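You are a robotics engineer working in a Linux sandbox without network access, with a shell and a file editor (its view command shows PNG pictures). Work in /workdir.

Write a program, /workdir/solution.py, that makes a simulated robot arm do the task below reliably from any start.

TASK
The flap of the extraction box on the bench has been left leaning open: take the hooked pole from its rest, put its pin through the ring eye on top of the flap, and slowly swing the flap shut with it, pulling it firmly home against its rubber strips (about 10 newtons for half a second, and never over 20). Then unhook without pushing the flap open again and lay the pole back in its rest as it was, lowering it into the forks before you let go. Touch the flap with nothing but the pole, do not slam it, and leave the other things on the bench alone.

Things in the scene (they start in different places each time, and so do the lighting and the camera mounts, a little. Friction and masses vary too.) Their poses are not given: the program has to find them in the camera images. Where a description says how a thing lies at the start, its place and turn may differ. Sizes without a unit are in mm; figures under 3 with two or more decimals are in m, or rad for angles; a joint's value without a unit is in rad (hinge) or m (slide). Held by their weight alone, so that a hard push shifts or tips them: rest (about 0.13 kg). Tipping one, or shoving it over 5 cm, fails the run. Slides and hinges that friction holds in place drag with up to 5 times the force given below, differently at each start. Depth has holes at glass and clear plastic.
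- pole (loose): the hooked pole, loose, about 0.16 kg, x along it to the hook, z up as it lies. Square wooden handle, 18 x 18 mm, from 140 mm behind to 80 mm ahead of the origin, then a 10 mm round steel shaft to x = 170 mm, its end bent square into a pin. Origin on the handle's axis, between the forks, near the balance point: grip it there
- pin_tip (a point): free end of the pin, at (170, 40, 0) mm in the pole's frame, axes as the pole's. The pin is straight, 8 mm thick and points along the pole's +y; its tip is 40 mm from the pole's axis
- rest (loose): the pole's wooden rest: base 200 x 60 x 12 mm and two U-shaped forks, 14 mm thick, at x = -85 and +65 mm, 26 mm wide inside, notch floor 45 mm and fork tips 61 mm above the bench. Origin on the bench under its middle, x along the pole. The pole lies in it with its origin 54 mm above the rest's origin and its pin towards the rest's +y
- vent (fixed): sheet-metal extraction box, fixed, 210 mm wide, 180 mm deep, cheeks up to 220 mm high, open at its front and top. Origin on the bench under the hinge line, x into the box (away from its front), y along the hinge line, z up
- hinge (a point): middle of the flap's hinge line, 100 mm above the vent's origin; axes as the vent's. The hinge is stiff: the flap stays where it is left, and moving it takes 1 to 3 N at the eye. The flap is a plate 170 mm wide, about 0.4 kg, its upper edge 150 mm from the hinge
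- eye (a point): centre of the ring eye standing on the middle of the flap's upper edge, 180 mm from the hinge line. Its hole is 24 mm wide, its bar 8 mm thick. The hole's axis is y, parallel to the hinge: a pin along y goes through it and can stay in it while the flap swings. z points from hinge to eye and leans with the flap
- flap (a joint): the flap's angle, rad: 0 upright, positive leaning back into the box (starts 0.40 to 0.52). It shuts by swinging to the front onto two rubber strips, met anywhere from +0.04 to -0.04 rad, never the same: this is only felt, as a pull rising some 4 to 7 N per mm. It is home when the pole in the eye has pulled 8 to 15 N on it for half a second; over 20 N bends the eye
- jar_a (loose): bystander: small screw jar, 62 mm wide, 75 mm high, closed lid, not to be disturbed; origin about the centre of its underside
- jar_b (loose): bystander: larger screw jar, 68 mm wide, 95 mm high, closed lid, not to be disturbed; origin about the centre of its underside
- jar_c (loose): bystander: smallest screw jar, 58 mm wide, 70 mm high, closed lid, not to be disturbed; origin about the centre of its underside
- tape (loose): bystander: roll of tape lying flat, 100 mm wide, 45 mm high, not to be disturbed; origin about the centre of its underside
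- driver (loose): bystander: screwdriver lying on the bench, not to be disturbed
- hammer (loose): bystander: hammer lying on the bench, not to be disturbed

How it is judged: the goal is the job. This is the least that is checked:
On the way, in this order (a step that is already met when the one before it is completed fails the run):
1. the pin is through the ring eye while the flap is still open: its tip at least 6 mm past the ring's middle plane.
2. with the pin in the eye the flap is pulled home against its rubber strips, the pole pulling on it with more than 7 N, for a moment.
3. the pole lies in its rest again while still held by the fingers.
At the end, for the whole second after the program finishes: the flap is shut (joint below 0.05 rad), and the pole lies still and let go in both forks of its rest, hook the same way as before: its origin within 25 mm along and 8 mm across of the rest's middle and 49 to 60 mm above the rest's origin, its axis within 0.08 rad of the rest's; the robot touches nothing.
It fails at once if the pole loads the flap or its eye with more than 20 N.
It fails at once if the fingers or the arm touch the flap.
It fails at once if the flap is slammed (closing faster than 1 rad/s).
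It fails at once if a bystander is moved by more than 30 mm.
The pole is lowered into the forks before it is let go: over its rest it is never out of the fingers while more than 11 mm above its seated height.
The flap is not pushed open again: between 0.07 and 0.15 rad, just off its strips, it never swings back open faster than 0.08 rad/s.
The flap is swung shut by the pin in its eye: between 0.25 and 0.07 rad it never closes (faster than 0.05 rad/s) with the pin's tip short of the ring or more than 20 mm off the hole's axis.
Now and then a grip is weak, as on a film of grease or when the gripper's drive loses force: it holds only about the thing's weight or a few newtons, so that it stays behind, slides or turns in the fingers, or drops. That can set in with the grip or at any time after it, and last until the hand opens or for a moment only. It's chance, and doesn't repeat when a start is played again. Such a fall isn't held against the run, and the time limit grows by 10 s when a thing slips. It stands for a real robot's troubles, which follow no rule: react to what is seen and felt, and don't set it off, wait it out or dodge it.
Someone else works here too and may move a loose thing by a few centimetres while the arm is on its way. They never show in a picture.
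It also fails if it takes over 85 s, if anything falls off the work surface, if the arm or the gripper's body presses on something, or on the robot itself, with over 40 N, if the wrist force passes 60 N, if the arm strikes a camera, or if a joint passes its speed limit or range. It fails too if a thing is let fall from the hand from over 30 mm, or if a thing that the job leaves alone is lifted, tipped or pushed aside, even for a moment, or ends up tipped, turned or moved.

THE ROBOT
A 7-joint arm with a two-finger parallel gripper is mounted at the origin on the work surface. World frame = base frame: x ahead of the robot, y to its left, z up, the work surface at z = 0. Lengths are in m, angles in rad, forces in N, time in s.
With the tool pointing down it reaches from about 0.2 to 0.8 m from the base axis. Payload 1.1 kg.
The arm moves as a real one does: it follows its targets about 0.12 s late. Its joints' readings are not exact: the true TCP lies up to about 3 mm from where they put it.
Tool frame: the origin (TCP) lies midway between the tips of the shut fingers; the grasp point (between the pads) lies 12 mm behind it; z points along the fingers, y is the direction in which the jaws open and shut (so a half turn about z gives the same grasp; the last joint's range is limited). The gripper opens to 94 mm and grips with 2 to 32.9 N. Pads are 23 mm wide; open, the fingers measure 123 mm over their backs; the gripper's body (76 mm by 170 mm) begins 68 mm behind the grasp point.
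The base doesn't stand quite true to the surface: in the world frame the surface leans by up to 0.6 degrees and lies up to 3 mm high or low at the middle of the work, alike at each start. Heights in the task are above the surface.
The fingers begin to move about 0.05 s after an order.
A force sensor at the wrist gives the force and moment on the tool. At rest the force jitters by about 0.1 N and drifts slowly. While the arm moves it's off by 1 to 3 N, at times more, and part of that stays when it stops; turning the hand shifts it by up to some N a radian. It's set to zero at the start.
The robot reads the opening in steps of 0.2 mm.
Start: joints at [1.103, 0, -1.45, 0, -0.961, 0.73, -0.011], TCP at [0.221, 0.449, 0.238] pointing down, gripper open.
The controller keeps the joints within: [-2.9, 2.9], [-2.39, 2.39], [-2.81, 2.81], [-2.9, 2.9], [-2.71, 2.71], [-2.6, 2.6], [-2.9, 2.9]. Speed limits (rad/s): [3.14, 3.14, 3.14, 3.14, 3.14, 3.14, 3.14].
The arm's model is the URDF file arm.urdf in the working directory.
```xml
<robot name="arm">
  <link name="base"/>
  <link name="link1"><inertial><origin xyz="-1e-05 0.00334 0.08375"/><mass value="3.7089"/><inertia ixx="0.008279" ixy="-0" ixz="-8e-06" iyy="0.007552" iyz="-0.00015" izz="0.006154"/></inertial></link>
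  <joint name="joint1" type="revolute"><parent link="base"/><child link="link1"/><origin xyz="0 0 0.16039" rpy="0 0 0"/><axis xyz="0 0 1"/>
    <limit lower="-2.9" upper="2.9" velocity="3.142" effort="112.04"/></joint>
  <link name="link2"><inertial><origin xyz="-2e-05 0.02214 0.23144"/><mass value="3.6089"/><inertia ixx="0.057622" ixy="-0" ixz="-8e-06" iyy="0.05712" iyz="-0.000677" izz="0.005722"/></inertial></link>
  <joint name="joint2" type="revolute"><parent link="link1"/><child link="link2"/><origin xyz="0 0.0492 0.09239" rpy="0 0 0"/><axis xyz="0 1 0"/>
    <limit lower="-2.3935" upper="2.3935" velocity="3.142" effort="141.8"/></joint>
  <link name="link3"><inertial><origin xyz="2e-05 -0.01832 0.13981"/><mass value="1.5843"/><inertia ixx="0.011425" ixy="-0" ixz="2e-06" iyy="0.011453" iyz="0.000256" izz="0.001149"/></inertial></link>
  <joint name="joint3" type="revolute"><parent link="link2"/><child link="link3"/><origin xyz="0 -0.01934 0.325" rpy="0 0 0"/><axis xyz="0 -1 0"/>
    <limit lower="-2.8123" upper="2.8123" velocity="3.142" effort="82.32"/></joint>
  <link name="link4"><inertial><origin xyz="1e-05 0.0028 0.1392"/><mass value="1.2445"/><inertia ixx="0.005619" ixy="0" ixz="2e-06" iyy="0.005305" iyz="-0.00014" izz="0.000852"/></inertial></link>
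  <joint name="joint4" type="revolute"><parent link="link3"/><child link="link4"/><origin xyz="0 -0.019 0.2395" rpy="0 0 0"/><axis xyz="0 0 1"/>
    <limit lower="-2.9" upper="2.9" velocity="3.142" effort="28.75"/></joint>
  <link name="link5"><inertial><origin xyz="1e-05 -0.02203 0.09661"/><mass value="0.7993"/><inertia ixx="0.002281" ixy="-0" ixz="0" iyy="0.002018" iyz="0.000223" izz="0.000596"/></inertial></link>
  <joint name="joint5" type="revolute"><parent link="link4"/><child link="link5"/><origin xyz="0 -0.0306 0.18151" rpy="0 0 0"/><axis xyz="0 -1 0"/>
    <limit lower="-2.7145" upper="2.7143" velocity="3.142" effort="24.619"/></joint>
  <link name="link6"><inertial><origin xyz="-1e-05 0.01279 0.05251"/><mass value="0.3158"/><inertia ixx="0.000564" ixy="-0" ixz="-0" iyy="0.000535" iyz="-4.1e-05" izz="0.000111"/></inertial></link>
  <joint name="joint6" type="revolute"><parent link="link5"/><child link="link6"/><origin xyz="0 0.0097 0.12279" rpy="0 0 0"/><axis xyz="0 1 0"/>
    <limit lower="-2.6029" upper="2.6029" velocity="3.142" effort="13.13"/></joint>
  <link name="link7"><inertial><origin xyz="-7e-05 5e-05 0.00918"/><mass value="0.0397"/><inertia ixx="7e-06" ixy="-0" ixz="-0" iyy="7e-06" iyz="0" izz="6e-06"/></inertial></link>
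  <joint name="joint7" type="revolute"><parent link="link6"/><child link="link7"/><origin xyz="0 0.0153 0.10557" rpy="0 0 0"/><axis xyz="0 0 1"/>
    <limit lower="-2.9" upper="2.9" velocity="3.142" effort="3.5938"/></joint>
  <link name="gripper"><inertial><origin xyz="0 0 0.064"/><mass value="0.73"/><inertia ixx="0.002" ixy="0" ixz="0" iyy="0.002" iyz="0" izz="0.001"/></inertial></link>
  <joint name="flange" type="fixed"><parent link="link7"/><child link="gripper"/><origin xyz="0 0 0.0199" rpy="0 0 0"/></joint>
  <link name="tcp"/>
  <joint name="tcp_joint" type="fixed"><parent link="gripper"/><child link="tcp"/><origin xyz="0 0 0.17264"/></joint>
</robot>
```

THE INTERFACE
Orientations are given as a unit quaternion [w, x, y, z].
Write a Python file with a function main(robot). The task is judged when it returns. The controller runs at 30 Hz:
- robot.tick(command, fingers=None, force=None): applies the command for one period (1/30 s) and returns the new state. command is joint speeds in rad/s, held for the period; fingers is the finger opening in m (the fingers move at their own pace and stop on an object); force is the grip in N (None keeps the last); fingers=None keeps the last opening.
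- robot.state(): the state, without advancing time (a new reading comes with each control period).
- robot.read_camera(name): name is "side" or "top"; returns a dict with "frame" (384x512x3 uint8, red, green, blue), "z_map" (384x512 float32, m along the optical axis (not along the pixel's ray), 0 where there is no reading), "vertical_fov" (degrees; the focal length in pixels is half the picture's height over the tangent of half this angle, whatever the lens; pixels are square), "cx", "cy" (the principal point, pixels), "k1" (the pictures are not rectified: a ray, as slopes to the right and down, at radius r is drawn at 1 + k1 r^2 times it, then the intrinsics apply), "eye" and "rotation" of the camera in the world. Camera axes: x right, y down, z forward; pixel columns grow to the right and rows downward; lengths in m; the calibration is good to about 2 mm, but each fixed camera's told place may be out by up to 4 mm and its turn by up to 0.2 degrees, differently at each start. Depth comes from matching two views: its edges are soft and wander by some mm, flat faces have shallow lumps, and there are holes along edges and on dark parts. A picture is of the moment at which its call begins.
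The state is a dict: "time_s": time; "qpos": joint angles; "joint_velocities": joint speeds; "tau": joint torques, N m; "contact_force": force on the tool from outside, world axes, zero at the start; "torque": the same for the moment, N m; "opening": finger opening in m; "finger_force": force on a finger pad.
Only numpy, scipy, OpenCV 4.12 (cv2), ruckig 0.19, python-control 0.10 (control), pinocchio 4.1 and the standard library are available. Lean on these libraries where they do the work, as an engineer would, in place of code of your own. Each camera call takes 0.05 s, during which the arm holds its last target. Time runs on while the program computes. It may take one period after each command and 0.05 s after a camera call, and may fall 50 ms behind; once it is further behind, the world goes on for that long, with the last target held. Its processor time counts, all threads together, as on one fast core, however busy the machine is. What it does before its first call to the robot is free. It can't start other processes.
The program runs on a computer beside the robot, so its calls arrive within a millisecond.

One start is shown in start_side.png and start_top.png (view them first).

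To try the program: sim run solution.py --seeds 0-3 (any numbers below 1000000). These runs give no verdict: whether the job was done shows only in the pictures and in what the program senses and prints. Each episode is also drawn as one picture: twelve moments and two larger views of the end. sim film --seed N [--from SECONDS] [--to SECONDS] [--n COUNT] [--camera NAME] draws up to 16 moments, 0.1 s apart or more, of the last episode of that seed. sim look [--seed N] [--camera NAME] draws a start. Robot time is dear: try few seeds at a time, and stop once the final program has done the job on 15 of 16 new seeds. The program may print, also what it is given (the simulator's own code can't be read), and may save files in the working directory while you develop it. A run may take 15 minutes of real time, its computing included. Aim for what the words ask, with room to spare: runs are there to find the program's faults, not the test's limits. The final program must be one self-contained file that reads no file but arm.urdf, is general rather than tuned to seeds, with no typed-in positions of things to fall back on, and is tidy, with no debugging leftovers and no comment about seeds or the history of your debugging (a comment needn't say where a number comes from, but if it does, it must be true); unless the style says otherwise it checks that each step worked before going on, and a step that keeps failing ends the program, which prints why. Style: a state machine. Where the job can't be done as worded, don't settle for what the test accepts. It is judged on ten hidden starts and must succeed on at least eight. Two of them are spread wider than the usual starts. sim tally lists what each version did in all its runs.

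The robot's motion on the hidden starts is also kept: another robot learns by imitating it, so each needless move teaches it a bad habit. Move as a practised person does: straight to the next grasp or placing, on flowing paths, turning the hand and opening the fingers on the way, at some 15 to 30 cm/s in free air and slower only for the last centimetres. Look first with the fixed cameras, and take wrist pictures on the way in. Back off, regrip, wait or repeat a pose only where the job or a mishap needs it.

View /workdir/start_side.png

View /workdir/start_top.png

```bash
cd /workdir; ls -la; sim --help; cat arm.urdf | head -5; nproc; python3 -V; python3 -c "import matplotlib"
```

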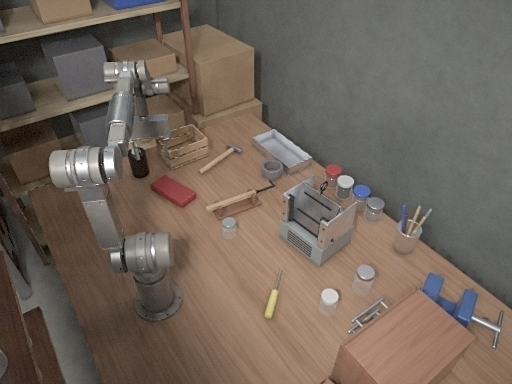

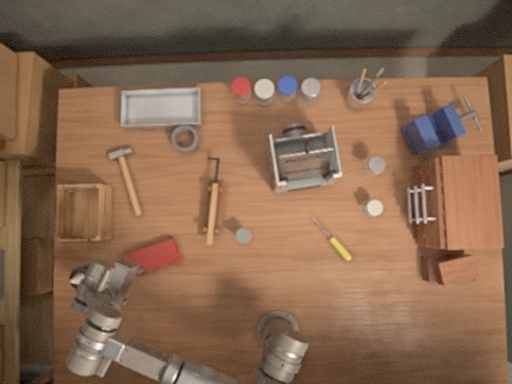

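```text
total 580
drwxr-xr-x  3 agent agent   4096 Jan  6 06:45 .
drwxr-xr-x 23 root  root    4096 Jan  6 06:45 ..
-rw-r--r--  1 agent agent   3451 Jan  1  1970 arm.urdf
drwxr-xr-x  2 agent agent   4096 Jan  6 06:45 pics
-rw-r--r--  1 agent agent 283579 Jan  1  1970 start_side.png
-rw-r--r--  1 agent agent 289674 Jan  1  1970 start_top.png
usage: sim [-h] {run,look,film,tally} ...

positional arguments:
  {run,look,film,tally}

options:
  -h, --help            show this help message and exit
<robot name="arm">
  <link name="base"/>
  <link name="link1"><inertial><origin xyz="-1e-05 0.00334 0.08375"/><mass value="3.7089"/><inertia ixx="0.008279" ixy="-0" ixz="-8e-06" iyy="0.007552" iyz="-0.00015" izz="0.006154"/></inertial></link>
  <joint name="joint1" type="revolute"><parent link="base"/><child link="link1"/><origin xyz="0 0 0.16039" rpy="0 0 0"/><axis xyz="0 0 1"/>
    <limit lower="-2.9" upper="2.9" velocity="3.142" effort="112.04"/></joint>
4
Python 3.13.15
```

```bash
cd /workdir; sim run --help; sim look --help; sim film --help; ls pics; mkdir -p dev data
cat > dev/grab.py <<'E'
import numpy as np, pickle, os, time
def main(robot):
    out={}
    out['state']=robot.state()
    for k in range(3):
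        for n in ('top','side'):
            out[n,k]=robot.read_camera(n)
    i=0
    while os.path.exists(f'data/s{i}.pkl'): i+=1
    pickle.dump(out,open(f'data/s{i}.pkl','wb'))
    print(i,out['state'],{k:v for k,v in out['top',0].items() if k not in('frame','z_map')},{k:v for k,v in out['side',0].items() if k not in('frame','z_map')})
E
time sim run dev/grab.py --seeds 0-0; ls data pics
```

```text
usage: sim run [-h] [--seeds SEEDS] [--film] program

positional arguments:
  program

options:
  -h, --help     show this help message and exit
  --seeds SEEDS
  --film
usage: sim look [-h] [--seed SEED] [--camera CAMERA]

options:
  -h, --help       show this help message and exit
  --seed SEED
  --camera CAMERA
usage: sim film [-h] [--seed SEED] [--from START] [--to STOP] [--n N]
                [--camera CAMERA]

options:
  -h, --help       show this help message and exit
  --seed SEED
  --from START
  --to STOP
  --n N
  --camera CAMERA
seed 0: ran (1.6 s)
  peaks (forces smoothed over 0.04 s; joint_speed as a share of its limit): {'wrist_N': 0.03, 'joint_speed': 0.0}
  printed:
    0 {'time_s': 0.0, 'qpos': array([ 1.10349412e+00,  9.81244978e-04, -1.45151394e+00,  9.83779909e-05,
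           -9.61322112e-01,  7.29573004e-01, -1.04812633e-02]), 'joint_velocities': array([-0.00046773, -0.00034206, -0.00029807,  0.00011711,  0.0003635 ,
            0.00163129,  0.00031377]), 'tau': array([-1.47161104e-01, -1.59244911e+01,  1.58149036e+01, -4.58064561e-01,
            1.33509008e+00,  8.02218469e-03,  5.06794953e-02]), 'contact_force': array([0., 0., 0.]), 'torque': array([-0.00329834, -0.00213349, -0.00496122]), 'finger_force': 0.0, 'opening': 0.093972} {'vertical_fov': 57.22836183077437, 'cx': 254.0512057271995, 'cy': 195.16215011861658, 'k1': -0.05445205144021853, 'eye': array([0.37422302, 0.04608984, 1.32030665]), 'rotation': array([-0.03741273,  0.71052078, -0.70196099,  0.03180054])} {'vertical_fov': 51.96361335899868, 'cx': 259.7011021358004, 'cy': 192.41935998714192, 'k1': -0.033681028439718284, 'eye': array([-0.17764147, -0.80842886,  1.14158146]), 'rotation': array([-0.38835192,  0.86013534, -0.30503922,  0.12767557])}
1 run
data:
s0.pkl

pics:

real	0m3.436s
user	0m0.021s
sys	0m0.004s
```

```bash
cd /workdir; sim run dev/grab.py --seeds 1-15 | grep -v "^  " ; ls data pics
cat > dev/mont.py <<'E'
import pickle,cv2,numpy as np
for cam in('top','side'):
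  for b in range(2):
    ims=[pickle.load(open(f'data/s{i}.pkl','rb'))[cam,0]['frame'][:,:,::-1] for i in range(b*8,b*8+8)]+[np.zeros((384,512,3),np.uint8)]
    cv2.imwrite(f'pics/m_{cam}{b}.png',np.vstack([np.hstack(ims[r*3:r*3+3]) for r in range(3)]))
E
python3 dev/mont.py
```

View /workdir/pics/m_top0.png

View /workdir/pics/m_top1.png

View /workdir/pics/m_side0.png

```text
seed 1: ran (1.6 s)
seed 2: ran (1.6 s)
seed 3: ran (1.6 s)
seed 4: ran (1.6 s)
seed 5: ran (1.6 s)
seed 6: ran (1.6 s)
seed 7: ran (1.6 s)
seed 8: ran (1.6 s)
seed 9: ran (1.6 s)
seed 10: ran (1.6 s)
seed 11: ran (1.6 s)
seed 12: ran (1.6 s)
seed 13: ran (1.6 s)
seed 14: ran (1.6 s)
seed 15: ran (1.6 s)
15 run
data:
s0.pkl
s1.pkl
s10.pkl
s11.pkl
s12.pkl
s13.pkl
s14.pkl
s15.pkl
s2.pkl
s3.pkl
s4.pkl
s5.pkl
s6.pkl
s7.pkl
s8.pkl
s9.pkl

pics:
```

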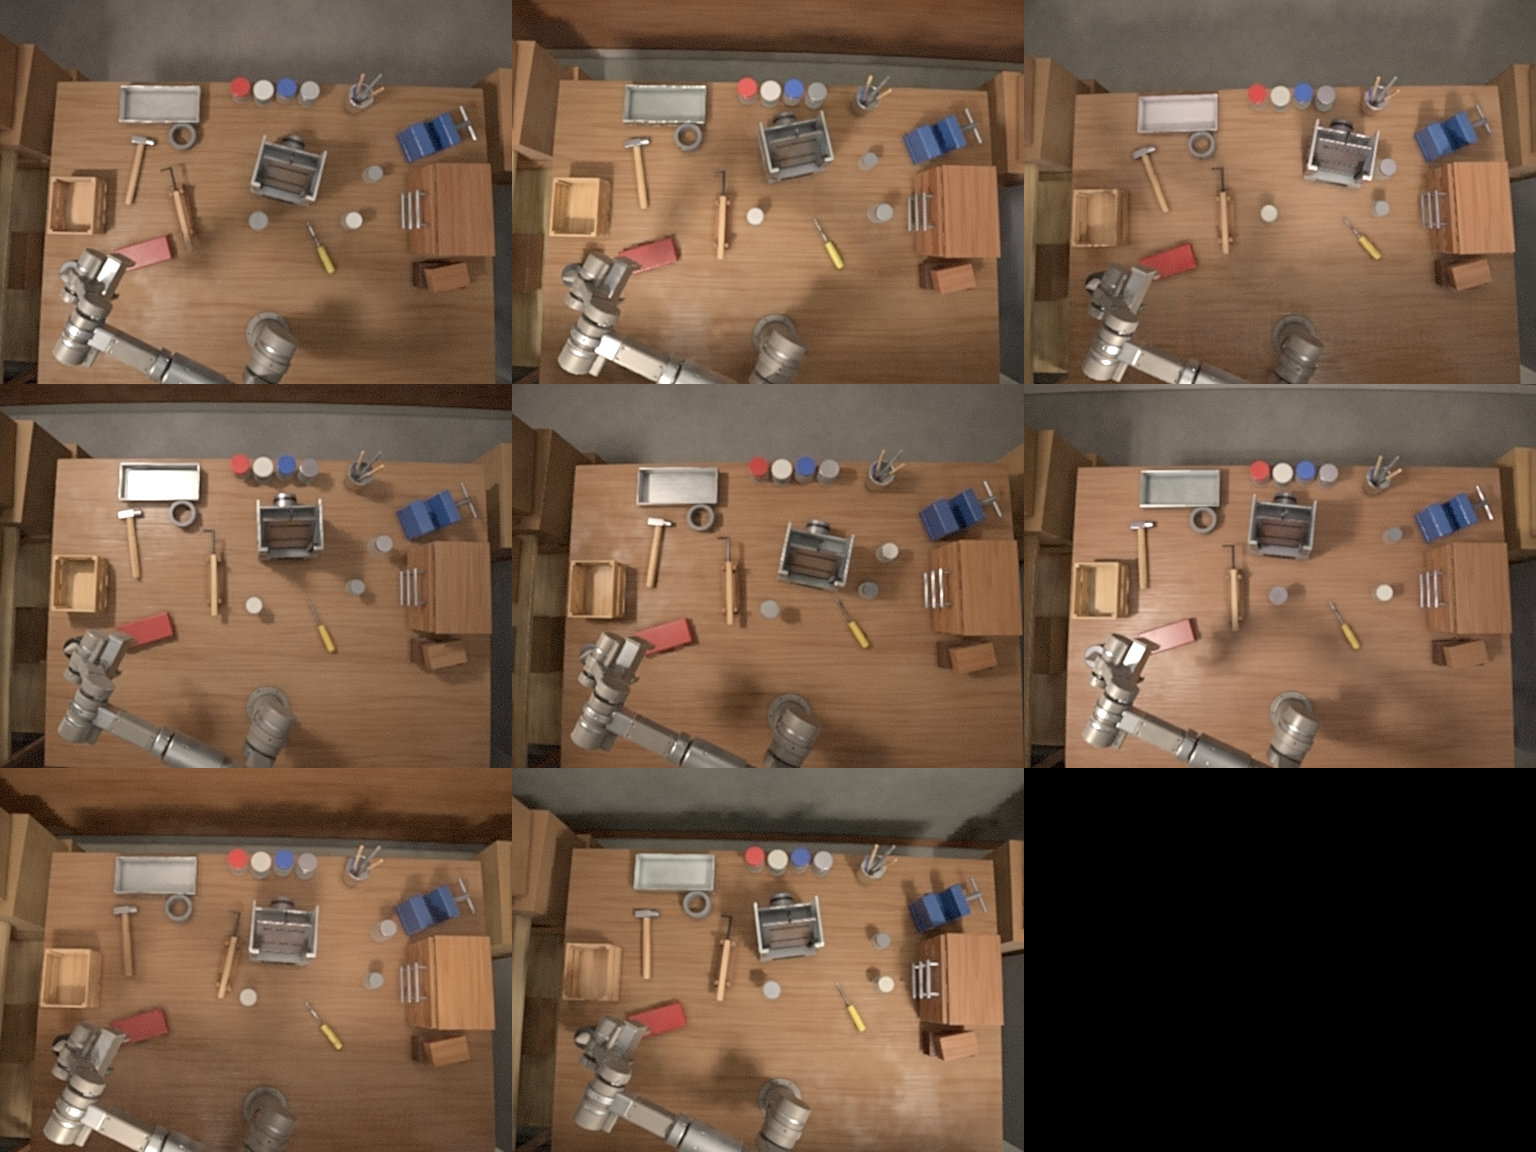

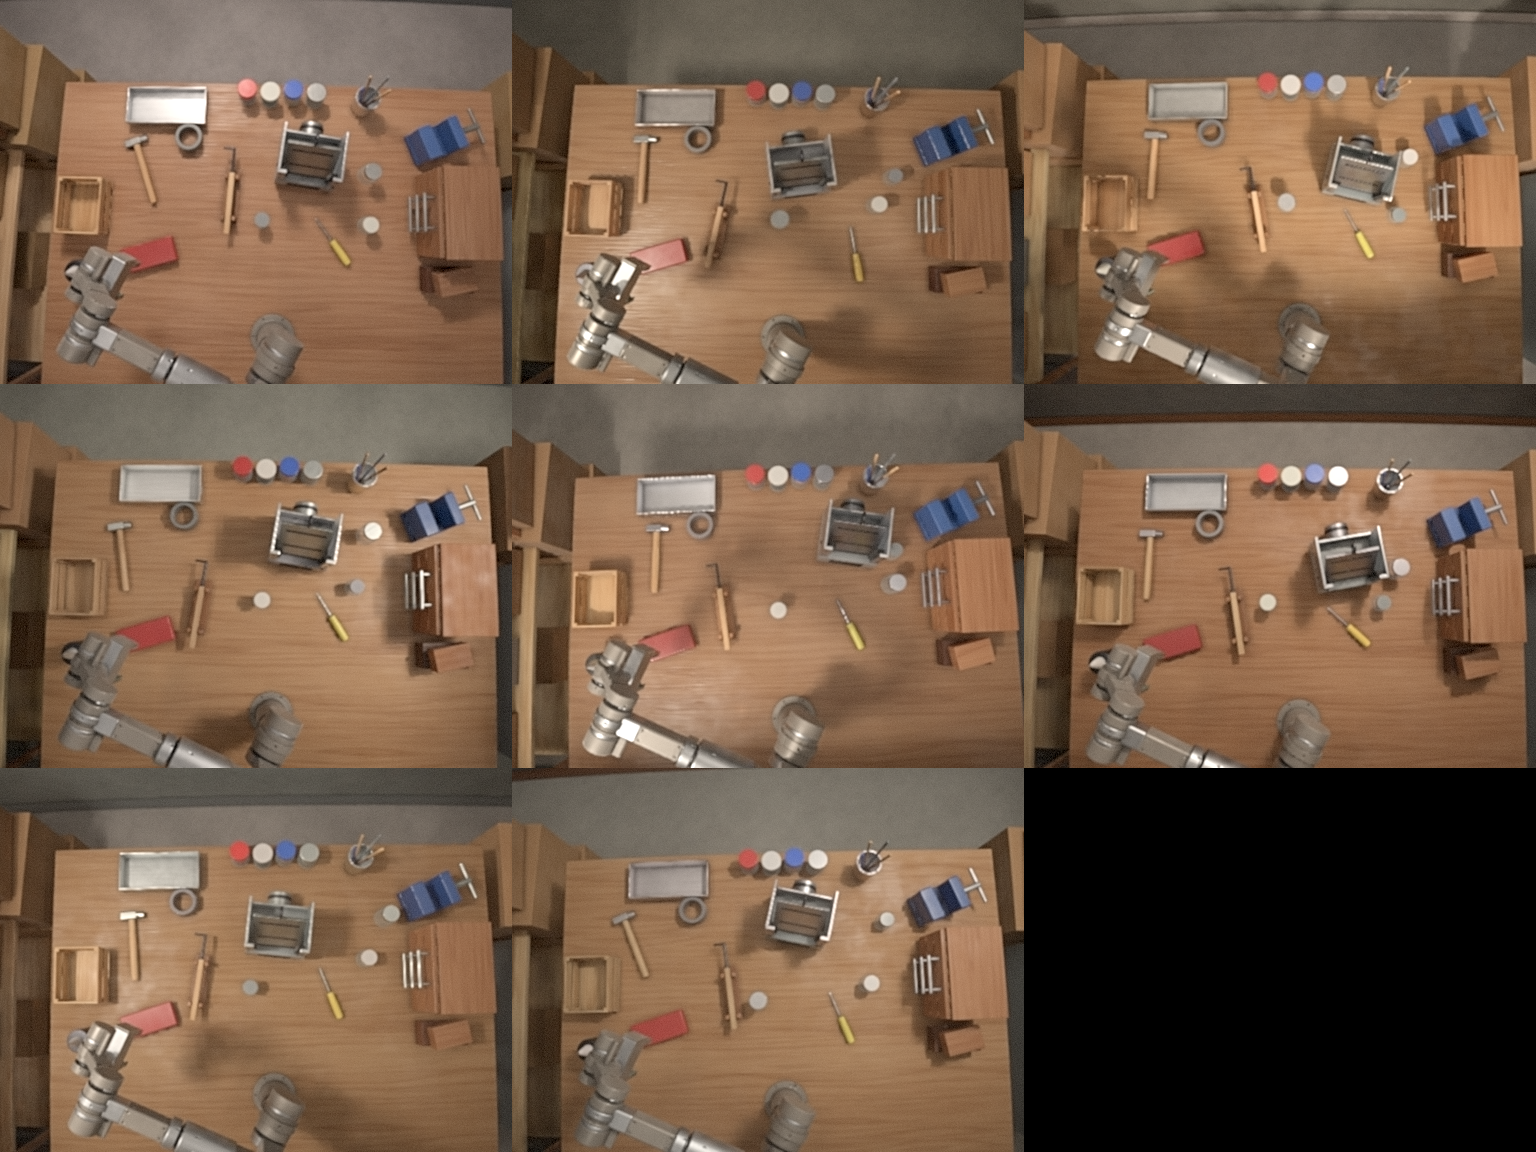

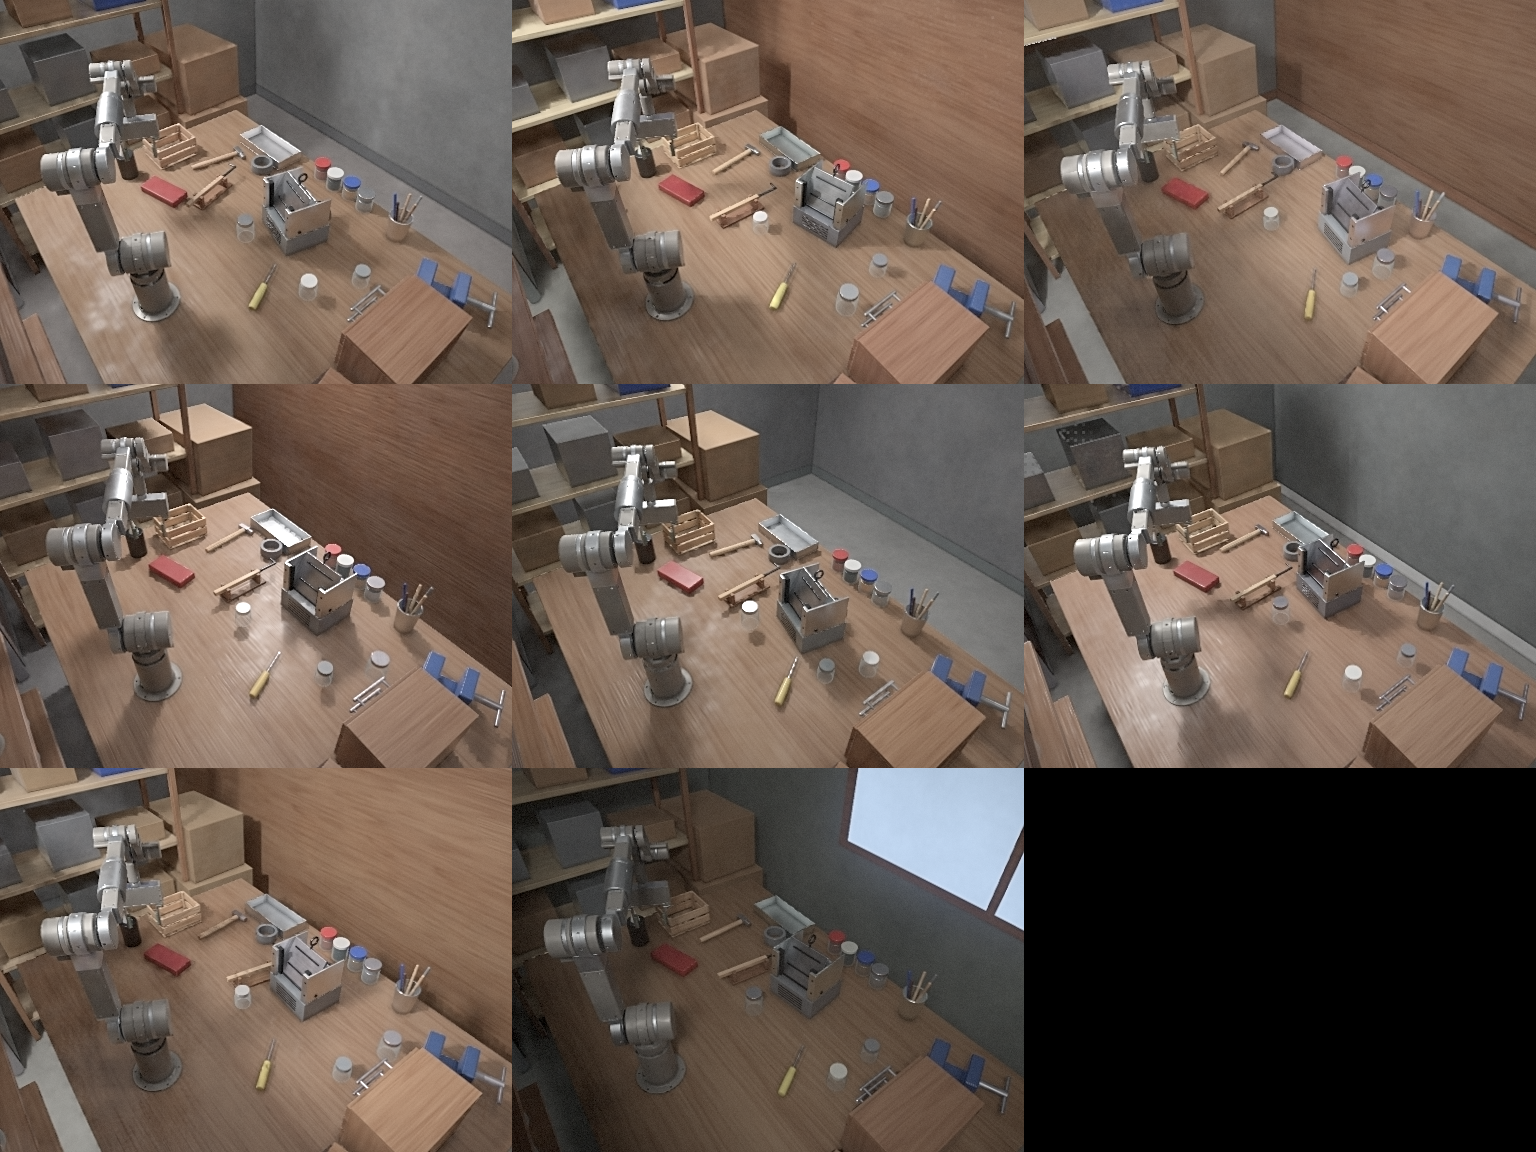

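```bash
cd /workdir; cat > dev/lib.py <<'E'
import pickle,cv2,numpy as np
from scipy.spatial.transform import Rotation as Rot
def load(i): return pickle.load(open(f'/workdir/data/s{i}.pkl','rb'))
def RR(c): q=c['rotation']; return Rot.from_quat([q[1],q[2],q[3],q[0]]).as_matrix()
def foc(c): return 192/np.tan(np.radians(c['vertical_fov'])/2)
def cloud(c):
    v,u=np.mgrid[:384,:512]; f=foc(c)
    xd,yd=(u-c['cx'])/f,(v-c['cy'])/f; x,y=xd,yd
    for _ in range(6):
        s=1+c['k1']*(x*x+y*y); x,y=xd/s,yd/s
    z=c['z_map']; P=np.stack([x*z,y*z,z],-1)@RR(c).T+c['eye']; P[z<=0]=np.nan
    return P
def proj(c,P):
    p=(np.asarray(P)-c['eye'])@RR(c); x=p[...,:2]/p[...,2:]; x=x*(1+c['k1']*(x*x).sum(-1,keepdims=True))
    return x*foc(c)+[c['cx'],c['cy']]
E
cat > dev/z.py <<'E'
from lib import *
import sys
import matplotlib; matplotlib.use('Agg'); import matplotlib.pyplot as plt
d=load(int(sys.argv[1]))
fig,ax=plt.subplots(2,2,figsize=(18,13))
for r,(cam,sl) in enumerate((('top',np.s_[110:270,150:350]),('side',np.s_[130:280,170:360]))):
    c=d[cam,0]; ax[r,0].imshow(c['frame'][sl]); m=ax[r,1].imshow(cloud(c)[sl][...,2],cmap='turbo',vmin=-.01,vmax=.29); plt.colorbar(m)
plt.tight_layout(); plt.savefig('pics/z.png',dpi=90)
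for cam in('top','side'):
    a,b=d[cam,0]['z_map'],d[cam,1]['z_map']; ok=(a>0)&(b>0); print(cam,np.std((a-b)[ok]),np.median(abs(a-b)[ok]),(a>0).mean(),ok.mean())
E
python3 dev/z.py 0
```

View /workdir/pics/z.png

```text
top 0.0064654164 0.0031118393 0.9664255777994791 0.9553273518880209
side 0.011294537 0.004342258 0.9477793375651041 0.9334513346354166
```

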